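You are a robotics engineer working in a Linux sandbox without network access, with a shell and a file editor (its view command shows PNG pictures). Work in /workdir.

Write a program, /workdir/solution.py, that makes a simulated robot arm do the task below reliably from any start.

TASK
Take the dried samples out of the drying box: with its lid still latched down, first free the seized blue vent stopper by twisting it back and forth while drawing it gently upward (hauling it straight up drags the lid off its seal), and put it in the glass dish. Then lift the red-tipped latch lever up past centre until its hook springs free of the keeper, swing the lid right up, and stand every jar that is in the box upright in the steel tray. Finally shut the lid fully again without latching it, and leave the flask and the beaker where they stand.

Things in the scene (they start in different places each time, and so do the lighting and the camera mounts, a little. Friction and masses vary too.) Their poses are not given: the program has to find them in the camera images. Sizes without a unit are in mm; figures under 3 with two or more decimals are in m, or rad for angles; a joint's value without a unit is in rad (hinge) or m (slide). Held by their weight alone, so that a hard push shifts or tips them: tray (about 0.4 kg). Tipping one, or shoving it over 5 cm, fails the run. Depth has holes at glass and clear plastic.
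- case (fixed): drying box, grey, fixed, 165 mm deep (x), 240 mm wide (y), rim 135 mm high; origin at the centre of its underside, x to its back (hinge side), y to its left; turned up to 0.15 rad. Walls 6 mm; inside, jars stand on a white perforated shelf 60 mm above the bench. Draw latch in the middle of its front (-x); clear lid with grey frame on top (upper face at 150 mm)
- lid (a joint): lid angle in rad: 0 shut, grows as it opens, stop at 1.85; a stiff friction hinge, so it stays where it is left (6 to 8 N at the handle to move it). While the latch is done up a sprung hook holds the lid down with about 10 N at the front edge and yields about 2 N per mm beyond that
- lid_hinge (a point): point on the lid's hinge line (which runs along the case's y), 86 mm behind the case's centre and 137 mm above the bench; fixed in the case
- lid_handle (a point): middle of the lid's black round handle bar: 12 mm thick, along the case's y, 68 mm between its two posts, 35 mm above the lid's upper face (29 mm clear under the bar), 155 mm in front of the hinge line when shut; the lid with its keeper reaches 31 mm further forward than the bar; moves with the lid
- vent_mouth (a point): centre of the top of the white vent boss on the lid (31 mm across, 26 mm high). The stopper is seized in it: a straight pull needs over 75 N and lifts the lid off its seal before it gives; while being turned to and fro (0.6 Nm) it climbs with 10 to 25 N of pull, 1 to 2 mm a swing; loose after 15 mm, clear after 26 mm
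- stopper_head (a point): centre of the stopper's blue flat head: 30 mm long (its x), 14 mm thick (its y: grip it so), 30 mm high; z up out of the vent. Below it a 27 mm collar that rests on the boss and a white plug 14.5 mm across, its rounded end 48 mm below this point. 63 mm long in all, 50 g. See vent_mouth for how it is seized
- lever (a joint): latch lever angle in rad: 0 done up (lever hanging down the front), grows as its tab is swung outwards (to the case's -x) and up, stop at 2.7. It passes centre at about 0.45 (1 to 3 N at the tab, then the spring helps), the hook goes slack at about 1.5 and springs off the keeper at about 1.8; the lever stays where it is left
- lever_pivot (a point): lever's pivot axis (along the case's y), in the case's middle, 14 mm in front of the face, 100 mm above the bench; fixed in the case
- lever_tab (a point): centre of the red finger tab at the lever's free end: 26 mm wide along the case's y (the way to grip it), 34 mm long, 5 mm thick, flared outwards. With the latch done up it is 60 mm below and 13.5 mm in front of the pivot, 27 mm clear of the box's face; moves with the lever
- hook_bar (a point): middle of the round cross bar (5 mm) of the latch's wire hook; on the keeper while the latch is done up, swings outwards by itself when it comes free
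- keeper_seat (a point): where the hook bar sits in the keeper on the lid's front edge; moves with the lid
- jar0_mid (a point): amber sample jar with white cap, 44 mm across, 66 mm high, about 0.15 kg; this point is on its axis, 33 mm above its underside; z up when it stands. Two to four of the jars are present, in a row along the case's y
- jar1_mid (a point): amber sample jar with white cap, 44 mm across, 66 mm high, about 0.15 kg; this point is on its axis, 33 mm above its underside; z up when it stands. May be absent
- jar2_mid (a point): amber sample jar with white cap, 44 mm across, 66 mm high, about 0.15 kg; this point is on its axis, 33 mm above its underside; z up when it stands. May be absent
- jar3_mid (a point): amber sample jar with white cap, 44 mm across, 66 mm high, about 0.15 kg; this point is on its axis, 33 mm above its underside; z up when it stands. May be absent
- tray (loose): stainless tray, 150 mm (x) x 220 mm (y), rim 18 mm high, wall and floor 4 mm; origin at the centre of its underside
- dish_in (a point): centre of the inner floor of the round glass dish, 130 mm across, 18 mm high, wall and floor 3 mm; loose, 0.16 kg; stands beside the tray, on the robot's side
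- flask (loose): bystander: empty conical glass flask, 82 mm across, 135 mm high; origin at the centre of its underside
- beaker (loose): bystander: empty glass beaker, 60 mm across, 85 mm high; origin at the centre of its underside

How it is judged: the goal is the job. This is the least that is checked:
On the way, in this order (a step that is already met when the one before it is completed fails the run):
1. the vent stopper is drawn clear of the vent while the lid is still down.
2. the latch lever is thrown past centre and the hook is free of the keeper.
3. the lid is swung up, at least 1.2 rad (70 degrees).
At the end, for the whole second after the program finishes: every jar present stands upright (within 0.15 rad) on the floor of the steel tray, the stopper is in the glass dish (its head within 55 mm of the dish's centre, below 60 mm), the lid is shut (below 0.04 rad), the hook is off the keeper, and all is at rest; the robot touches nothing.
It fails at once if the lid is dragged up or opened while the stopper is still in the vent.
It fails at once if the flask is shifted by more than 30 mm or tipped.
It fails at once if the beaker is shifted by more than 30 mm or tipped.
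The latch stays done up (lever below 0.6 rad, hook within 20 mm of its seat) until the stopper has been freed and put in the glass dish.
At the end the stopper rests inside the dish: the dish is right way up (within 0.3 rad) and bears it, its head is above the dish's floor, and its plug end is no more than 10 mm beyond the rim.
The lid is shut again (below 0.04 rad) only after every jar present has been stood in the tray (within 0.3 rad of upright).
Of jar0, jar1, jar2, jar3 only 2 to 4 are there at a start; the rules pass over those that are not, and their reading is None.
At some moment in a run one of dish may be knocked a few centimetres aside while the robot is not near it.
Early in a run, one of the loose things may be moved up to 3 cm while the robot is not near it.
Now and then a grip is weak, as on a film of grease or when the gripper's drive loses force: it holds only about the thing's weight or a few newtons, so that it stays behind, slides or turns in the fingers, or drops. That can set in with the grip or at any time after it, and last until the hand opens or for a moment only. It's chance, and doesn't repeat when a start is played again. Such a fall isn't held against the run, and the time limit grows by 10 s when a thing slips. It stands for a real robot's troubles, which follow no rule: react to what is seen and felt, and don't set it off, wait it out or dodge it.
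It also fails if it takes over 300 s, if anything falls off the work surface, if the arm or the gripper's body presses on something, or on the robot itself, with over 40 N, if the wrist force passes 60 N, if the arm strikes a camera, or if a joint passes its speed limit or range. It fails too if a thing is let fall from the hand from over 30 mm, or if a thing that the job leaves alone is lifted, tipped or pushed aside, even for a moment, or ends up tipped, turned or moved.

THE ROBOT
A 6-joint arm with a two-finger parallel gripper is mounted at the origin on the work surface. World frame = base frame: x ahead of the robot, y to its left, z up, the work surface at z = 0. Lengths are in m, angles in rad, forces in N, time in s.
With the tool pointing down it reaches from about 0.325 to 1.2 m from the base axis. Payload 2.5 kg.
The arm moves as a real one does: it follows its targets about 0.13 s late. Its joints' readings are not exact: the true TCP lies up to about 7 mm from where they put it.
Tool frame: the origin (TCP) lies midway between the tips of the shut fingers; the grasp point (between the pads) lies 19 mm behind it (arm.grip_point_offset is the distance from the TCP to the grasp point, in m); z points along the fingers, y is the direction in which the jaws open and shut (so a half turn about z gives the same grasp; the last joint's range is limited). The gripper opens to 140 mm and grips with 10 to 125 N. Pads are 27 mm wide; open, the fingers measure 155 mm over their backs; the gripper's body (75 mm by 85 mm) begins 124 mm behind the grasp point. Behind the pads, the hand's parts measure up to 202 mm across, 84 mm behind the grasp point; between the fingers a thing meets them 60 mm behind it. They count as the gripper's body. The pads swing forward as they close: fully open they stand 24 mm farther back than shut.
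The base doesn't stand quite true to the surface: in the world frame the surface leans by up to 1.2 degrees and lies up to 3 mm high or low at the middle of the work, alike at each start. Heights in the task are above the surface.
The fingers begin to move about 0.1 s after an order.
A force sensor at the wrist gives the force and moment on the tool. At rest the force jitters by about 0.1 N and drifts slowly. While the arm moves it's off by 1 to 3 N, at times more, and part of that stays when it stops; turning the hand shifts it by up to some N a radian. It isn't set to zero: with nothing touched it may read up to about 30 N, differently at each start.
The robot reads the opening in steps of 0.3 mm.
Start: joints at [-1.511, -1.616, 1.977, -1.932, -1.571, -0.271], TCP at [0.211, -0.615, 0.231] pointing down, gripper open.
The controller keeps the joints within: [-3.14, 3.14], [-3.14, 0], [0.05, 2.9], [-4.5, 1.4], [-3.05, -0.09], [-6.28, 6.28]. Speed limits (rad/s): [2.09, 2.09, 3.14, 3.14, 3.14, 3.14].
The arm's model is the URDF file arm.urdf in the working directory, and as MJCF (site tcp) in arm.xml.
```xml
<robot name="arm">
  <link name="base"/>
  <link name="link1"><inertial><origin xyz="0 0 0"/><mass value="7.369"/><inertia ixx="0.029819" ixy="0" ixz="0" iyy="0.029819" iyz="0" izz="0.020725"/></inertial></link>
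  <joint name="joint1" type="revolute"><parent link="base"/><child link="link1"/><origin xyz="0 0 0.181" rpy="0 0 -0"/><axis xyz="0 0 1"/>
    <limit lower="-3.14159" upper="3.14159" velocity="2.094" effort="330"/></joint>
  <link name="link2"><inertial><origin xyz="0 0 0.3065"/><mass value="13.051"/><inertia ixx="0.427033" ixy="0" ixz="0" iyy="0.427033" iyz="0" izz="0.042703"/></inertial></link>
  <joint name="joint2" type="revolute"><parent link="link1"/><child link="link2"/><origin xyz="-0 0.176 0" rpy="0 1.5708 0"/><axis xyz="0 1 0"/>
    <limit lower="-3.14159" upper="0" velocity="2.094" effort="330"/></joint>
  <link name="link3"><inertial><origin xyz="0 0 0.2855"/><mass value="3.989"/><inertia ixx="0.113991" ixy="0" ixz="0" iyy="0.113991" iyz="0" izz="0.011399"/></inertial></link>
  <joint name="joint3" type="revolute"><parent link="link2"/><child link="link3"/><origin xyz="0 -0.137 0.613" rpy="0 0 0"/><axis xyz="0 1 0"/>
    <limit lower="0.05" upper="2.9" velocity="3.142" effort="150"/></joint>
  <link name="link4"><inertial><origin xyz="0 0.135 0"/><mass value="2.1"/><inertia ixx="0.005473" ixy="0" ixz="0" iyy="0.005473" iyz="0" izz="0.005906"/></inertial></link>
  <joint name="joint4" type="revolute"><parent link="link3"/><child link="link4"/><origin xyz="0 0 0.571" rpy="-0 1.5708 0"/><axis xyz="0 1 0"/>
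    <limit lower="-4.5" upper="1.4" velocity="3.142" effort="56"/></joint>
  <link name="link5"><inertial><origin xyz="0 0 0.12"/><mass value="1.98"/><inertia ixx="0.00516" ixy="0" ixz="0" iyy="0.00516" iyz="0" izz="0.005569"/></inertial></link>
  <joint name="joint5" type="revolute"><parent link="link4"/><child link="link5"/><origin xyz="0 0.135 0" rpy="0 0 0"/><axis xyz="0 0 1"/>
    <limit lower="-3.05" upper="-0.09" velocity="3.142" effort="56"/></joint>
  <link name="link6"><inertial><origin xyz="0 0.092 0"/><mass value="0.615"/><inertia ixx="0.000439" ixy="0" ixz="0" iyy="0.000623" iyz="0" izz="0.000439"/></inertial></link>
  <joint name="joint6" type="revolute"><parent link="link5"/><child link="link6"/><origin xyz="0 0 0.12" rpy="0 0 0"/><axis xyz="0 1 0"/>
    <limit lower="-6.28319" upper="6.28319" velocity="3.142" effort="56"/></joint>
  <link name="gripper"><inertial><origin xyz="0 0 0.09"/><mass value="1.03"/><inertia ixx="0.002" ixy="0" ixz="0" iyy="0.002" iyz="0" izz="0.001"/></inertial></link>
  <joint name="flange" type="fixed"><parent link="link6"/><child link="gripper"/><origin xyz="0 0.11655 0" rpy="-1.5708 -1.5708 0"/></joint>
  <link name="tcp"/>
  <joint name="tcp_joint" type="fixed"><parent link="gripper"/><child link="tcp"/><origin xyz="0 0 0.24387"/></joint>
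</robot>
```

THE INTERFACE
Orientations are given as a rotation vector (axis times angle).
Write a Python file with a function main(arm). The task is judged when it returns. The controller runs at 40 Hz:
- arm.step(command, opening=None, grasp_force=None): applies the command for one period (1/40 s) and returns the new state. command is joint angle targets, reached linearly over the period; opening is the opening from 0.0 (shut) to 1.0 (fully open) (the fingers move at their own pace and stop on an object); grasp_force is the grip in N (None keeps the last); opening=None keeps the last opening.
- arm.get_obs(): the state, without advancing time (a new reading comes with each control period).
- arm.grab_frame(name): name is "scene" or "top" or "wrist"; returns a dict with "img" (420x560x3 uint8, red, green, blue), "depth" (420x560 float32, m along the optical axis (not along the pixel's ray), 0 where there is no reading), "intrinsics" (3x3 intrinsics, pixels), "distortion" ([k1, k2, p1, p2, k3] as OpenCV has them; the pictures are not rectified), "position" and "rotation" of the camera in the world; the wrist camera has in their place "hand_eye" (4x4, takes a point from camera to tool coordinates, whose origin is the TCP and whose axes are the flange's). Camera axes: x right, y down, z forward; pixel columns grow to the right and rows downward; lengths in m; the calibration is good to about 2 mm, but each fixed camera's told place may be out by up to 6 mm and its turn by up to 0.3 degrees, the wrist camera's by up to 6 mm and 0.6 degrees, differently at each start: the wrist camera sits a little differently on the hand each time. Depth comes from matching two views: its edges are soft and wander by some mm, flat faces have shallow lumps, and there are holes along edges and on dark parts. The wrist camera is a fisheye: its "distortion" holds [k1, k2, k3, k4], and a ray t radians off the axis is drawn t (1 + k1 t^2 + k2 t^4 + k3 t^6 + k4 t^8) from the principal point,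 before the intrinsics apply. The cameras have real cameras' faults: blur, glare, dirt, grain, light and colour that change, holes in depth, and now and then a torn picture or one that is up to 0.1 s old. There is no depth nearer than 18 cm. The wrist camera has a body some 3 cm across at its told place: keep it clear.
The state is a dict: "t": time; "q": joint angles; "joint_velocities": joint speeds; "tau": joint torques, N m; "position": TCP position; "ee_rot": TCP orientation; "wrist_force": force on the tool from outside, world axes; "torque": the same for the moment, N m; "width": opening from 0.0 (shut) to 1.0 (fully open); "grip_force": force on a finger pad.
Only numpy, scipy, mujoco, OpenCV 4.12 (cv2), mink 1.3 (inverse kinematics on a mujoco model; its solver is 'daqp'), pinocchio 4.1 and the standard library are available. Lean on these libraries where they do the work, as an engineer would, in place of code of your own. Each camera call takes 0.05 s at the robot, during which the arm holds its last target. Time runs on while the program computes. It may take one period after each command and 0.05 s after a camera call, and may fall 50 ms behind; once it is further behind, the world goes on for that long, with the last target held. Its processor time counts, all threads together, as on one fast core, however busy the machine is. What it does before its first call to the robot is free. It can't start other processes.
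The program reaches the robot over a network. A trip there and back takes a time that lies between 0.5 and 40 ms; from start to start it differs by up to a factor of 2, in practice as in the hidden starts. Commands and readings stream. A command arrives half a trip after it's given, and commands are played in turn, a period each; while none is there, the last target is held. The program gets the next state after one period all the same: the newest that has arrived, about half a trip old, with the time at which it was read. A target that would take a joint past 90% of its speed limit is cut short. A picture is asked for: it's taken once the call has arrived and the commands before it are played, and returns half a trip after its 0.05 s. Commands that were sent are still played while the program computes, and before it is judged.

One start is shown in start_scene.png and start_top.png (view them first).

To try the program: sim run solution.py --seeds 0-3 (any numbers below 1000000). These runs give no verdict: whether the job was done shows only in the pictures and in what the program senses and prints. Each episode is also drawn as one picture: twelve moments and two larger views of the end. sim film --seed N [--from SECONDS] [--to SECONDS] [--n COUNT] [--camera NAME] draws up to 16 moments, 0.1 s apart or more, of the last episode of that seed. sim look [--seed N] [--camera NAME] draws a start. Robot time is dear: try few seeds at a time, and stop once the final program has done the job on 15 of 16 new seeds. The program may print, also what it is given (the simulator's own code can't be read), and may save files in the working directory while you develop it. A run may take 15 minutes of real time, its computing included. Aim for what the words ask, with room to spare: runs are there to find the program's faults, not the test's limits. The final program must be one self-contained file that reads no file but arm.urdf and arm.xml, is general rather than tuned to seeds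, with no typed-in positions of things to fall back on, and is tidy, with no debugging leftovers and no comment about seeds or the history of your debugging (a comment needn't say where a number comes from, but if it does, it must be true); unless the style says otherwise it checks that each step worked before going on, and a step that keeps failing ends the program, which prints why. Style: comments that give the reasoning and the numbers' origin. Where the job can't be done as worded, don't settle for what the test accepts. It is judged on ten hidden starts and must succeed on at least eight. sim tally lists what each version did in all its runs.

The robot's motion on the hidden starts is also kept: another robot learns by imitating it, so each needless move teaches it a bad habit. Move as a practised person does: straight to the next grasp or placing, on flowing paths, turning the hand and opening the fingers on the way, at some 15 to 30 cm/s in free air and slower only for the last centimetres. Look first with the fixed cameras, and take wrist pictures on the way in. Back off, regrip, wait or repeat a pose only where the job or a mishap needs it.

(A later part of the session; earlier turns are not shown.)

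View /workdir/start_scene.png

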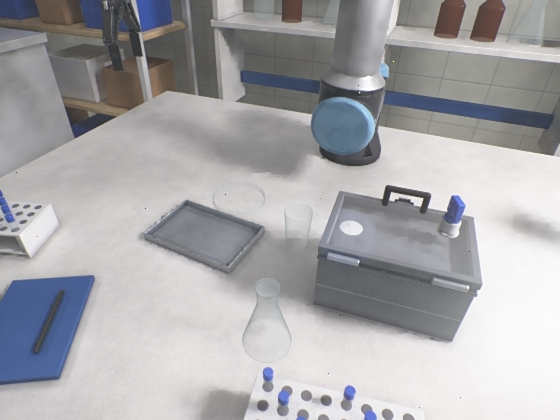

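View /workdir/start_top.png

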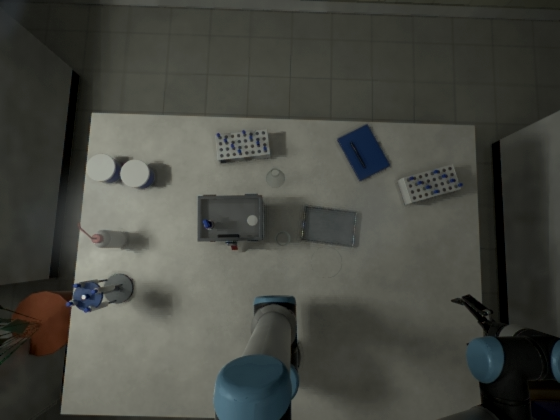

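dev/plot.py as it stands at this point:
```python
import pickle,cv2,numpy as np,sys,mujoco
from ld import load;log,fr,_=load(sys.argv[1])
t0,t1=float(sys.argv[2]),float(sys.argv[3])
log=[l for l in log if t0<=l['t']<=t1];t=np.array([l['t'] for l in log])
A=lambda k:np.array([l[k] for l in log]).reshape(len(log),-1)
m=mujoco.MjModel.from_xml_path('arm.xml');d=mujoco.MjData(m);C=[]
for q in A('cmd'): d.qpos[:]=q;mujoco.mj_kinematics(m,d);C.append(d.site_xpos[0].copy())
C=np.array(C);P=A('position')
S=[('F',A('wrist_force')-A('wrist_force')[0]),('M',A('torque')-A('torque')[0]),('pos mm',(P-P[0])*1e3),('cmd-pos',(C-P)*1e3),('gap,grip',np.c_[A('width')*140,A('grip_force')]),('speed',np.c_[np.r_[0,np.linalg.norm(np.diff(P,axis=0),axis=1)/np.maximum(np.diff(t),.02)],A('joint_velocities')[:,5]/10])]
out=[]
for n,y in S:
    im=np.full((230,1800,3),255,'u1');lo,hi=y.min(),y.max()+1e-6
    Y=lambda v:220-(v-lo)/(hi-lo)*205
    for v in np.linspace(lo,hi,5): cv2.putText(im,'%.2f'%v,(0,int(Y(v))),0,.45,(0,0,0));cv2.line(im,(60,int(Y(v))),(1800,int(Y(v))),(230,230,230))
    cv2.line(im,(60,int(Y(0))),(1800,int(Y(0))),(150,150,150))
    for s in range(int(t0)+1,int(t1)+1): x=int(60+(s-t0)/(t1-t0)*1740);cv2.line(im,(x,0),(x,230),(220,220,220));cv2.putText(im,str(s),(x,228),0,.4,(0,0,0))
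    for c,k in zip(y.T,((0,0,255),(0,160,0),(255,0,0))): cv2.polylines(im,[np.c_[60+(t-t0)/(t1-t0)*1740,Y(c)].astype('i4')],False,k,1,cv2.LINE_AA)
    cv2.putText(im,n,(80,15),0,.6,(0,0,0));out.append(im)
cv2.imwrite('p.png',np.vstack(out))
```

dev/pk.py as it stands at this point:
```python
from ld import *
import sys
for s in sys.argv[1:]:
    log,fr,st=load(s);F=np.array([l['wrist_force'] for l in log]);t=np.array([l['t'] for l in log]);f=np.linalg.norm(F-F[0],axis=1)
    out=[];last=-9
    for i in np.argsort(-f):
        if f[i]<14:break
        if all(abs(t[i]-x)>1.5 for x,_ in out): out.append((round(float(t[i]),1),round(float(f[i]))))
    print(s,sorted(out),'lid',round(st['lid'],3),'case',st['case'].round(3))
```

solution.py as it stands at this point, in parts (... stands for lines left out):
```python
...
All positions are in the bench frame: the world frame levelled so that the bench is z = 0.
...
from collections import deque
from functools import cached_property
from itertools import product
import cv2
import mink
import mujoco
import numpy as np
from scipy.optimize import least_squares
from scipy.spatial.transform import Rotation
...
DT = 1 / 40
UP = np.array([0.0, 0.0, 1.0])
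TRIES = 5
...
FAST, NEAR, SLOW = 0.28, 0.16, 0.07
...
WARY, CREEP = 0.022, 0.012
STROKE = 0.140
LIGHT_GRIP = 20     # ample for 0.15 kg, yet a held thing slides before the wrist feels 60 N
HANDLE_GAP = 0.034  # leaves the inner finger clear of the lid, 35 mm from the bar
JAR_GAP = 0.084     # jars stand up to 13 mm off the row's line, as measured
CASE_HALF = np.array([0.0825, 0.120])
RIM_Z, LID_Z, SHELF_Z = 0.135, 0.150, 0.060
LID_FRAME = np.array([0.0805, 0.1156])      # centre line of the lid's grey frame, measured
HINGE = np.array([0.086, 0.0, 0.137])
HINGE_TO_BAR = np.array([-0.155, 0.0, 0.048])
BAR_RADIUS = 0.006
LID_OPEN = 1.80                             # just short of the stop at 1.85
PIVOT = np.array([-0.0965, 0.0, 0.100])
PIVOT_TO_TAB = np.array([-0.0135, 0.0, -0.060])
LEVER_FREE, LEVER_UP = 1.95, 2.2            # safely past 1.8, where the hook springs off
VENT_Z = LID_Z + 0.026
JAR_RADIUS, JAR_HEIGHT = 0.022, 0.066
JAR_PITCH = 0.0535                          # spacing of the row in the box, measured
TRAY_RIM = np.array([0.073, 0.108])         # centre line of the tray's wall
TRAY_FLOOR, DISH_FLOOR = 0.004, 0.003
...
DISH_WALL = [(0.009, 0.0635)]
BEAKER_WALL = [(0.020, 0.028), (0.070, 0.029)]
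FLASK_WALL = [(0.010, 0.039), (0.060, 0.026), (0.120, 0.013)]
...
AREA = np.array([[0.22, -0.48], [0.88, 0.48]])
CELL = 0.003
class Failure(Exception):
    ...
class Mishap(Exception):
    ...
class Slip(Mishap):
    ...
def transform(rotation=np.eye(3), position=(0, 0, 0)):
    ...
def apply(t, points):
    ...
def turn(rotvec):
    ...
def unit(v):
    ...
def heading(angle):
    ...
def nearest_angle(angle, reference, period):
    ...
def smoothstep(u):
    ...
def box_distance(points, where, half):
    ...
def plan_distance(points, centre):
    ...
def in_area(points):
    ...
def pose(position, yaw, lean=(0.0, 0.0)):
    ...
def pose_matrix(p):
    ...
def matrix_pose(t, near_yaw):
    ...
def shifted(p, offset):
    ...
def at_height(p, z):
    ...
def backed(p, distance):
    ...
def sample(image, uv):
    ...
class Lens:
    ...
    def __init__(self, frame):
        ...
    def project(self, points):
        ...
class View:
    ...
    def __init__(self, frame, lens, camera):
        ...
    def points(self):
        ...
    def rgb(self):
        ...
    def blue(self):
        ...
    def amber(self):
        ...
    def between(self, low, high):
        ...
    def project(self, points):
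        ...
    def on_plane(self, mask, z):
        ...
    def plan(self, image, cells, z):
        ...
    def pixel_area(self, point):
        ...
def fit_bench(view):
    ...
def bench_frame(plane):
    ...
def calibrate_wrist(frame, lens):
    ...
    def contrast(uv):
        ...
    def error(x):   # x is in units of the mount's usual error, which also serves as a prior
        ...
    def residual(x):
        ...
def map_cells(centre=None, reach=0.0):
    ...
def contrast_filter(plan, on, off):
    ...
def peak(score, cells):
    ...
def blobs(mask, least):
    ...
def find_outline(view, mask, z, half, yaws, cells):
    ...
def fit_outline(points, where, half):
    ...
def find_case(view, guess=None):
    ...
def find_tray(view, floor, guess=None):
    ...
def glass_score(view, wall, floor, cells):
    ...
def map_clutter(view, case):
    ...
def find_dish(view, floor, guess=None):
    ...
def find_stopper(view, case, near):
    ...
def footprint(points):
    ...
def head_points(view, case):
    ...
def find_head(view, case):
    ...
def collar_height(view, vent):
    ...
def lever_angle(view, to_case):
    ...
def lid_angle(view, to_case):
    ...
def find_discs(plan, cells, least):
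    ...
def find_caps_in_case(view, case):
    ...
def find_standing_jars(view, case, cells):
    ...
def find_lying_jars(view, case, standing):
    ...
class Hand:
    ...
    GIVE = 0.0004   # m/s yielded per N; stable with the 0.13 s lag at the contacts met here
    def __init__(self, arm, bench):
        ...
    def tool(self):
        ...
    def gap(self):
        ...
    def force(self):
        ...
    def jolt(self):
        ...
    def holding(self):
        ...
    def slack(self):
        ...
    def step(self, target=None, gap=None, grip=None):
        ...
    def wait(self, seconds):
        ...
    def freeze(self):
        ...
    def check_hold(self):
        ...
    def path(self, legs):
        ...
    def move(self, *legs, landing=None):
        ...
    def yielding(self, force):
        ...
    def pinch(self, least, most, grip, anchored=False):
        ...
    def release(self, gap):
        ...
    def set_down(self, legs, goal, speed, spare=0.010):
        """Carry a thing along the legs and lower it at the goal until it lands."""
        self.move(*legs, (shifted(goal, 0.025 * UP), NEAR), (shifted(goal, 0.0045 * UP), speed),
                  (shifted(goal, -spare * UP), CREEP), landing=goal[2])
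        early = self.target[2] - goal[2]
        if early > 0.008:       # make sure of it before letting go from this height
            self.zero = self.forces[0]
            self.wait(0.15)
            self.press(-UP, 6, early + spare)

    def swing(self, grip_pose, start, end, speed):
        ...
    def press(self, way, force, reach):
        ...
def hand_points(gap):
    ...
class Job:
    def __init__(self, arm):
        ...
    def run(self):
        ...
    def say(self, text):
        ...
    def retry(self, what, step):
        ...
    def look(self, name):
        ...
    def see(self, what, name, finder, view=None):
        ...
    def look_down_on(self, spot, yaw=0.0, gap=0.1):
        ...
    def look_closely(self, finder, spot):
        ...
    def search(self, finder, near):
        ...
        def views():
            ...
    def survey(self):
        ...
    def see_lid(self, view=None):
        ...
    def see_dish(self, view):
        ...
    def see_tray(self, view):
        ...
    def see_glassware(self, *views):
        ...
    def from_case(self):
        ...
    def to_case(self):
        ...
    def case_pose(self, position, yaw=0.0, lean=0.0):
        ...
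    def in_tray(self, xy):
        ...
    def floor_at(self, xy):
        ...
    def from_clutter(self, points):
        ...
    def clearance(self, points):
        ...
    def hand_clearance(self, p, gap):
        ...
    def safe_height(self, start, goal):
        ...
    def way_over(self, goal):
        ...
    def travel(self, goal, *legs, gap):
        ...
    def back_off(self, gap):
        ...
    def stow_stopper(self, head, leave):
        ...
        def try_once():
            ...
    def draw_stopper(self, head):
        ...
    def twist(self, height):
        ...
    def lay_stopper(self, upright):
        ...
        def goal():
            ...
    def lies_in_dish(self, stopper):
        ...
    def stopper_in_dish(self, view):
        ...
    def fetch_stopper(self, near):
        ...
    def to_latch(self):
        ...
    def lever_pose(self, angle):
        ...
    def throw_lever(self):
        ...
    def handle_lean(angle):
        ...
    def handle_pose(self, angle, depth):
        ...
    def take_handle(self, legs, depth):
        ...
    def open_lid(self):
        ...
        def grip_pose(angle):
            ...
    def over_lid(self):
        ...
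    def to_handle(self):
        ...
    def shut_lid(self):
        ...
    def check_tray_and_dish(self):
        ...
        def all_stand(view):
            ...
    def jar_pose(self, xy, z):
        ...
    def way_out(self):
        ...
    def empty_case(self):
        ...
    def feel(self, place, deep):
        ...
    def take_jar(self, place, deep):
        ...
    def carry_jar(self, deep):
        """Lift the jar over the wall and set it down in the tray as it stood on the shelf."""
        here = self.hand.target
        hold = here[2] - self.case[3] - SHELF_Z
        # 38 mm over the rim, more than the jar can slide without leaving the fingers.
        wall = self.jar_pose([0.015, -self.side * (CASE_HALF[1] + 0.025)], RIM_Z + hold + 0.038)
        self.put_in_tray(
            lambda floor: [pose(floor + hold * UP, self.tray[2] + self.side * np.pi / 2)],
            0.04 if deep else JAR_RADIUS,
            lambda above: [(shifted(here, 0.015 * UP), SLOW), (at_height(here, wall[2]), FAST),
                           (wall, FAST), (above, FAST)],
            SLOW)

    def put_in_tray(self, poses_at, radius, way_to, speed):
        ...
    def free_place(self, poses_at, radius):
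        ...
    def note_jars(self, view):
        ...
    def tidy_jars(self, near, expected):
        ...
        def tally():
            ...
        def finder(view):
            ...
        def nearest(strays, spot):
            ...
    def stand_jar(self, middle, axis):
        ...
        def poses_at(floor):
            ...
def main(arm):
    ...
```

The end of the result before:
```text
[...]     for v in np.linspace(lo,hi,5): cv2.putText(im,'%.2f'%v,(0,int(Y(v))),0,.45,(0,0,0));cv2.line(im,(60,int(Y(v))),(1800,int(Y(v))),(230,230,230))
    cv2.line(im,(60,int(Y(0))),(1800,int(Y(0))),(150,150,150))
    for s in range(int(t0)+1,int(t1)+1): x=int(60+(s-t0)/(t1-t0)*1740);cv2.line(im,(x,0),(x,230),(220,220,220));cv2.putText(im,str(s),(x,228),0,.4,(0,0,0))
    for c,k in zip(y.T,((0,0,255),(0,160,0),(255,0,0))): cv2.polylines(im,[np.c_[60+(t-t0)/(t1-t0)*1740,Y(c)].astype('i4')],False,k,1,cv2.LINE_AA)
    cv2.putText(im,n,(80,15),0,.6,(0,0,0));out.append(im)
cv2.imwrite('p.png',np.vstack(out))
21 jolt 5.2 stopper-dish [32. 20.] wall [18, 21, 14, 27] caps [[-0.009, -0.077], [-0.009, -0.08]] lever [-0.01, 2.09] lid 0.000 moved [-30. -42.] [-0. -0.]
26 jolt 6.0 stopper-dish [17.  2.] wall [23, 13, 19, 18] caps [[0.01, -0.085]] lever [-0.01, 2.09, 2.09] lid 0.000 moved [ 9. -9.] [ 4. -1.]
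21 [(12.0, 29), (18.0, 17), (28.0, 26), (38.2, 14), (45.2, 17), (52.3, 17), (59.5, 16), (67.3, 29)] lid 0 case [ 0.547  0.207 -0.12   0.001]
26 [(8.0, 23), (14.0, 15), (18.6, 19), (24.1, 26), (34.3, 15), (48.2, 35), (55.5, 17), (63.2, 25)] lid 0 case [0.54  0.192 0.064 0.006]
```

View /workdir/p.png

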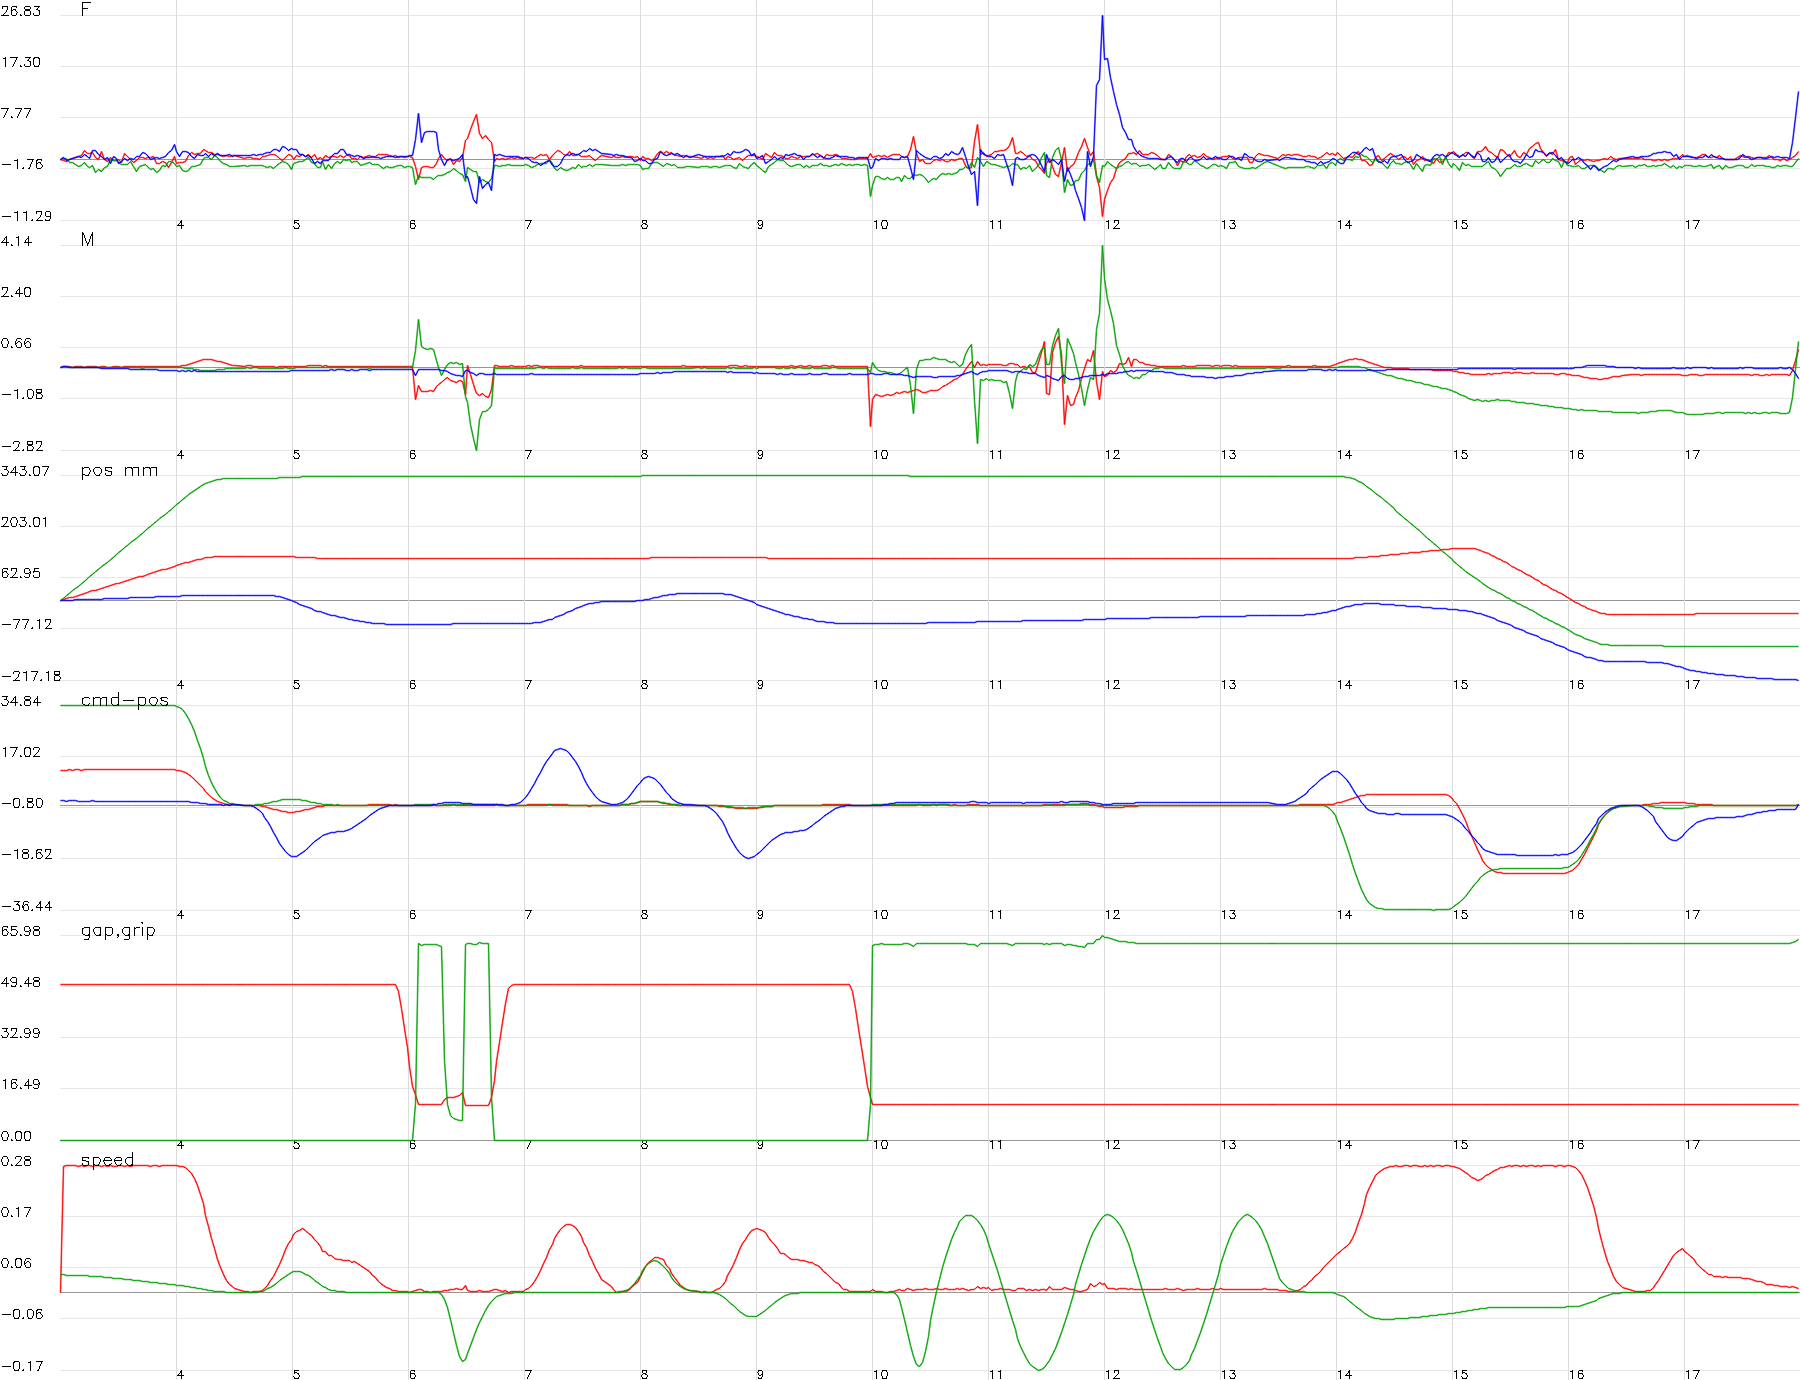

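```bash
cd /workdir && python dev/plot.py 26 41 52
```

View /workdir/p.png

View /workdir/pics/film_44_26.png

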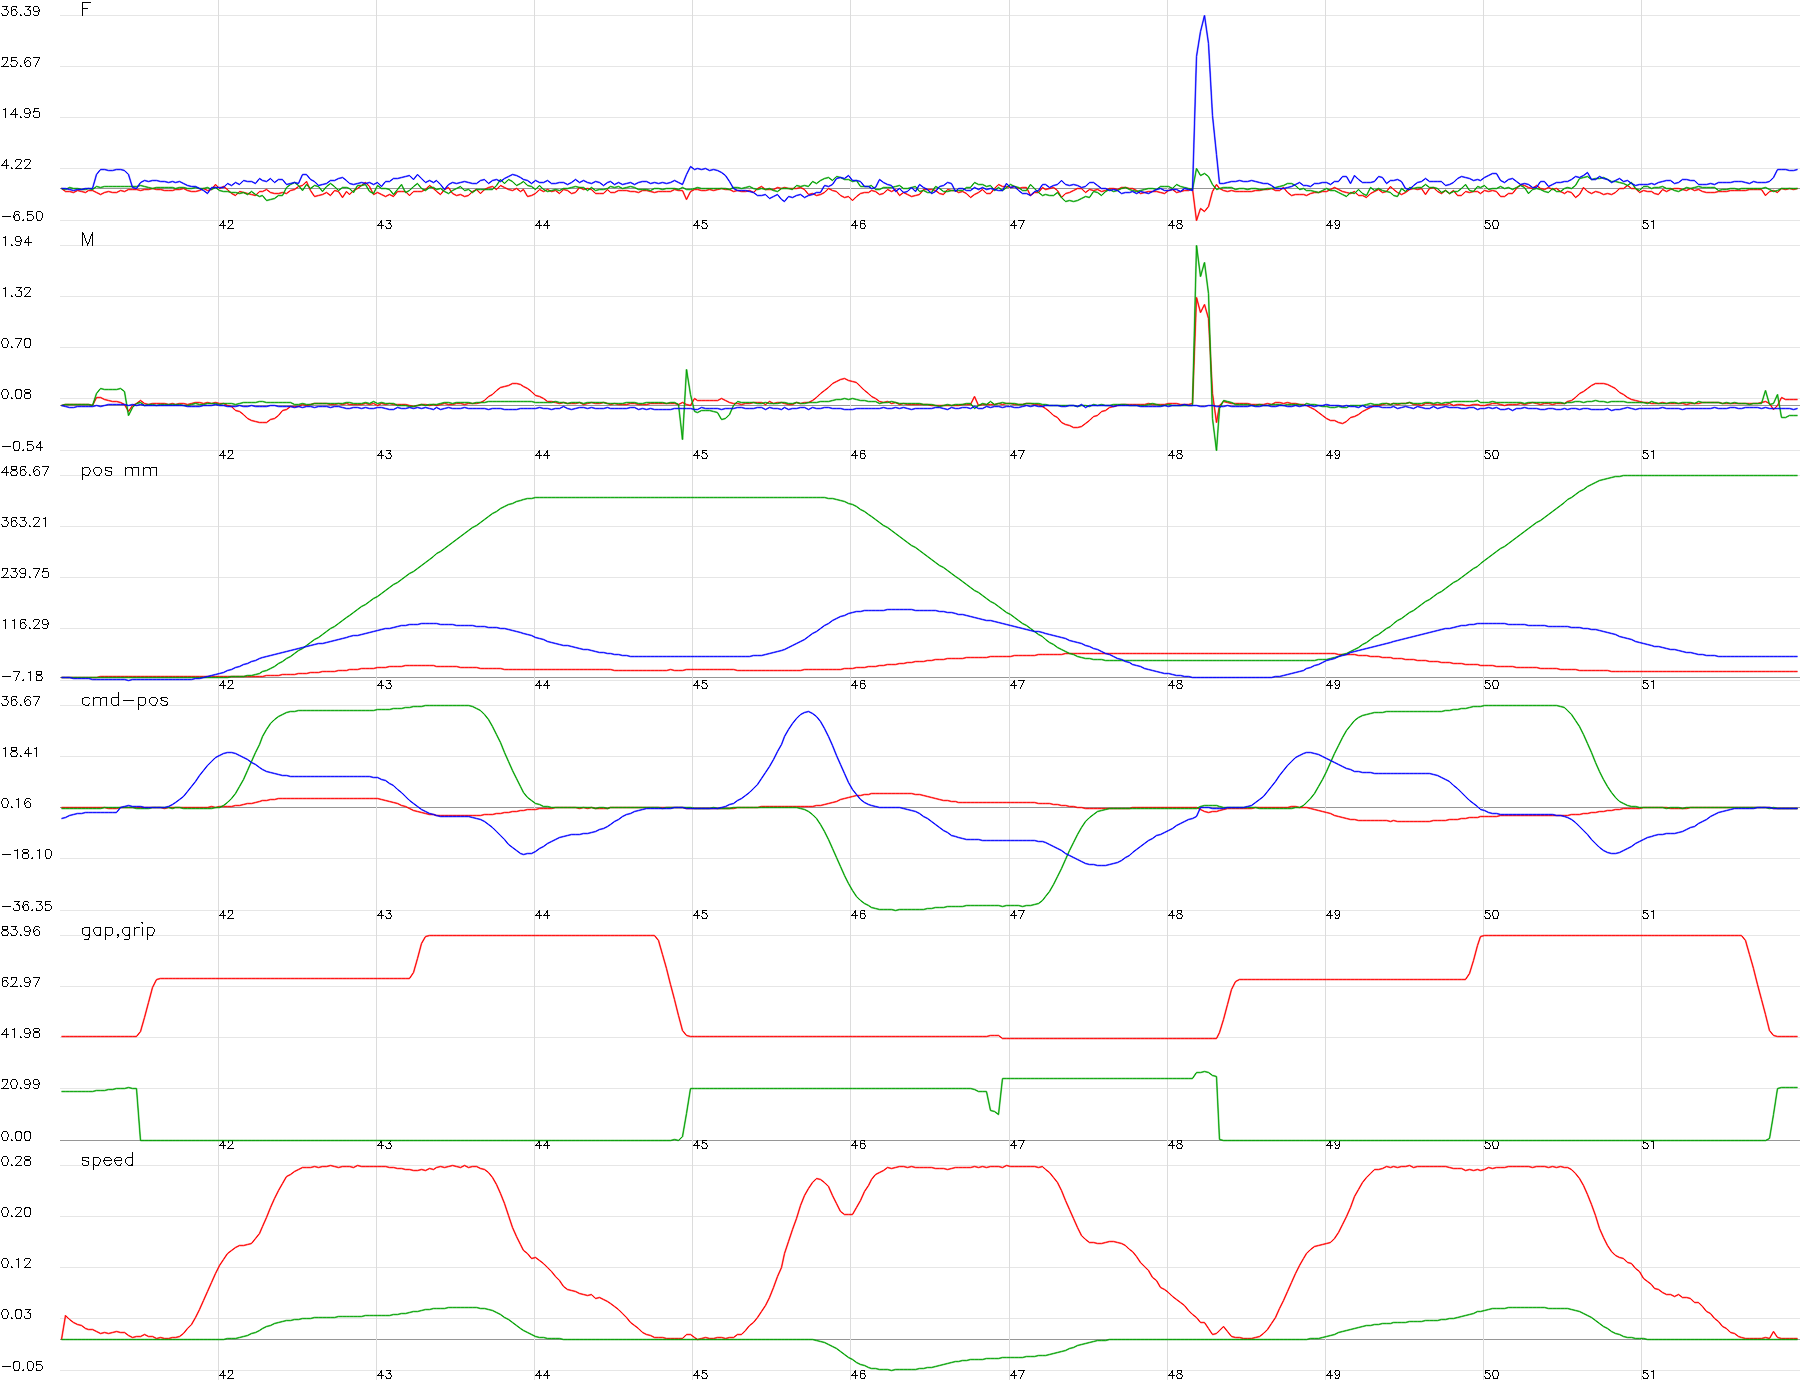

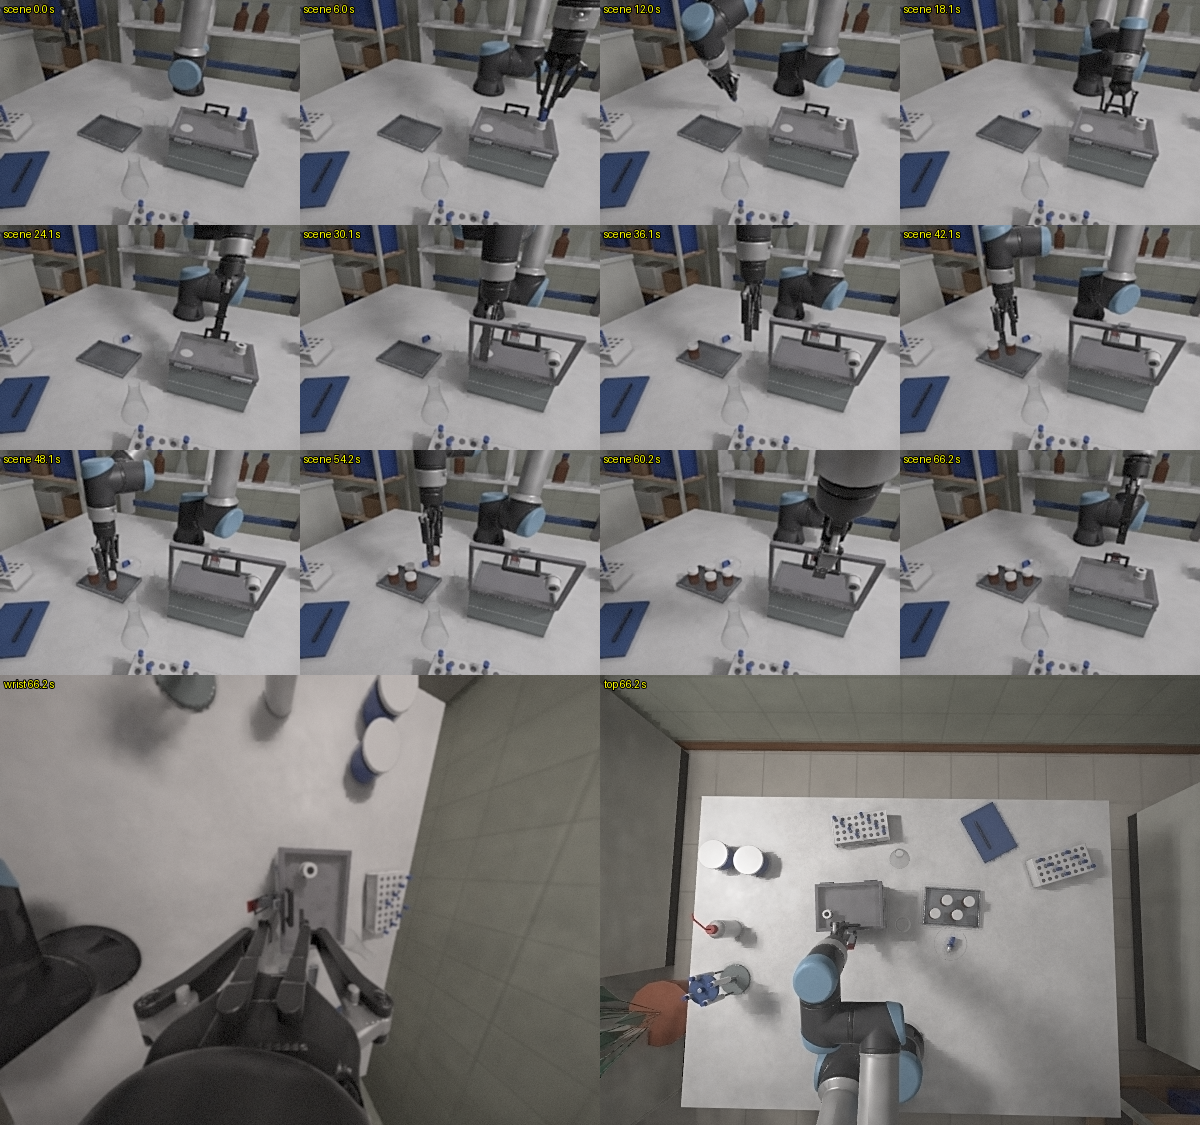

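```bash
cd /workdir && python - <<'E'
s=open('solution.py').read()
def rep(a,b):
    global s
    assert s.count(a)==1,(s.count(a),a)
    s=s.replace(a,b)
rep('''        """Carry a thing along the legs and lower it at the goal until it lands."""
        self.move(*legs, (shifted(goal, 0.025 * UP), NEAR),''','''        """Carry a thing along the legs and lower it at the goal until it lands.
        It may have slid nearly 30 mm in the fingers unnoticed, so the hand slows from there."""
        self.move(*legs, (shifted(goal, 0.03 * UP), NEAR),''')
rep('''                           (wall, FAST), (above, FAST)],
            SLOW)''','''                           (wall, FAST), (above, FAST)],
            2 * WARY)''')
open('solution.py','w').write(s)
t=s+open('dev/log.py').read()+'''
_sd=Hand.set_down; OFF=[0,0.012,0.018,0.024,0.030]
def sd(self,legs,goal,speed,spare=0.010):
    return _sd(self,legs,shifted(goal,-OFF.pop(0)*UP),speed,spare)
Hand.set_down=sd
'''
open('dev/early.py','w').write(t)
E
sim run dev/early.py --seeds 20 | tee dev/early.log; mv data/run_$(awk '/TAG/{print $2}' dev/early.log).pkl data/s920.pkl; python dev/pk.py 920; python dev/plot.py 920 30 58
```

View /workdir/p.png

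```text
seed 20: ran (65.88 s, 0.54 s of it while the program computed)
  peaks (forces smoothed over 0.04 s; joint_speed as a share of its limit): {'wrist_N': 43.94, 'joint_speed': 0.61}
  printed:
       32.48 [-0.  1. -1.] 42.3 21 [557.5 266.   74.2]
       32.51 [ 0.  1. -1.] 42.3 21 [557.4 265.9  70.6]
       32.53 [ 1.  0. -2.] 42.3 21 [557.4 265.9  67.1]
       32.56 [ 1.  0. -3.] 42.3 21 [557.3 265.9  63.8]
       32.58 [ 1.  0. -2.] 42.3 21 [557.4 265.9  60.9]
       32.61 [ 0.  1. -3.] 42.3 21 [557.3 265.8  58.1]
       32.63 [-1.  1. -2.] 42.3 21 [557.2 265.8  55.6]
       32.66 [-0.  1. -2.] 42.3 21 [557.2 265.8  53.4]
       32.68 [-0.  1. -2.] 42.3 21 [557.1 265.8  51.4]
       32.71 [-0.  1. -2.] 42.3 21 [557.1 265.8  49.7]
       32.73 [-0.  1. -2.] 42.3 21 [557.1 265.8  48.1]
       32.76 [ 0.  1. -2.] 42.3 21 [557.1 265.8  46.7]
       32.78 [ 0.  1. -2.] 42.3 21 [557.2 265.8  45.4]
       32.81 [ 0.  0. -2.] 42.3 21 [557.2 265.7  44.1]
       32.83 [-0.  1. -2.] 42.3 21 [557.2 265.7  43. ]
       32.86 [ 0.  0. -2.] 42.3 21 [557.2 265.7  41.8]
       32.88 [ 0.  0. -2.] 42.3 21 [557.2 265.7  40.7]
       32.91 [ 0.  0. -2.] 42.3 21 [557.2 265.7  39.6]
       32.93 [ 0.  0. -2.] 42.3 21 [557.3 265.7  38.5]
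       32.96 [ 0.  0. -2.] 42.3 21 [557.2 265.7  37.4]
       32.98 [ 0.  0. -3.] 42.3 21 [557.3 265.7  36.3]
       33.01 [-6. -1. 40.] 42.3 24 [557.5 265.8  35.5]
    64.2 s: done: 4 jars in the tray, stopper in the dish, lid shut
    TAG 0.45378 15
seed 20 drawn, picture: /workdir/pics/film_45_20.png
1 run
920 [(6.7, 22), (12.3, 16), (17.1, 21), (22.6, 26), (33.1, 48), (40.3, 49), (47.6, 51), (54.9, 51), (59.8, 18), (63.2, 26)] lid 0.001 case [ 0.539 -0.216  0.008 -0.004]
```

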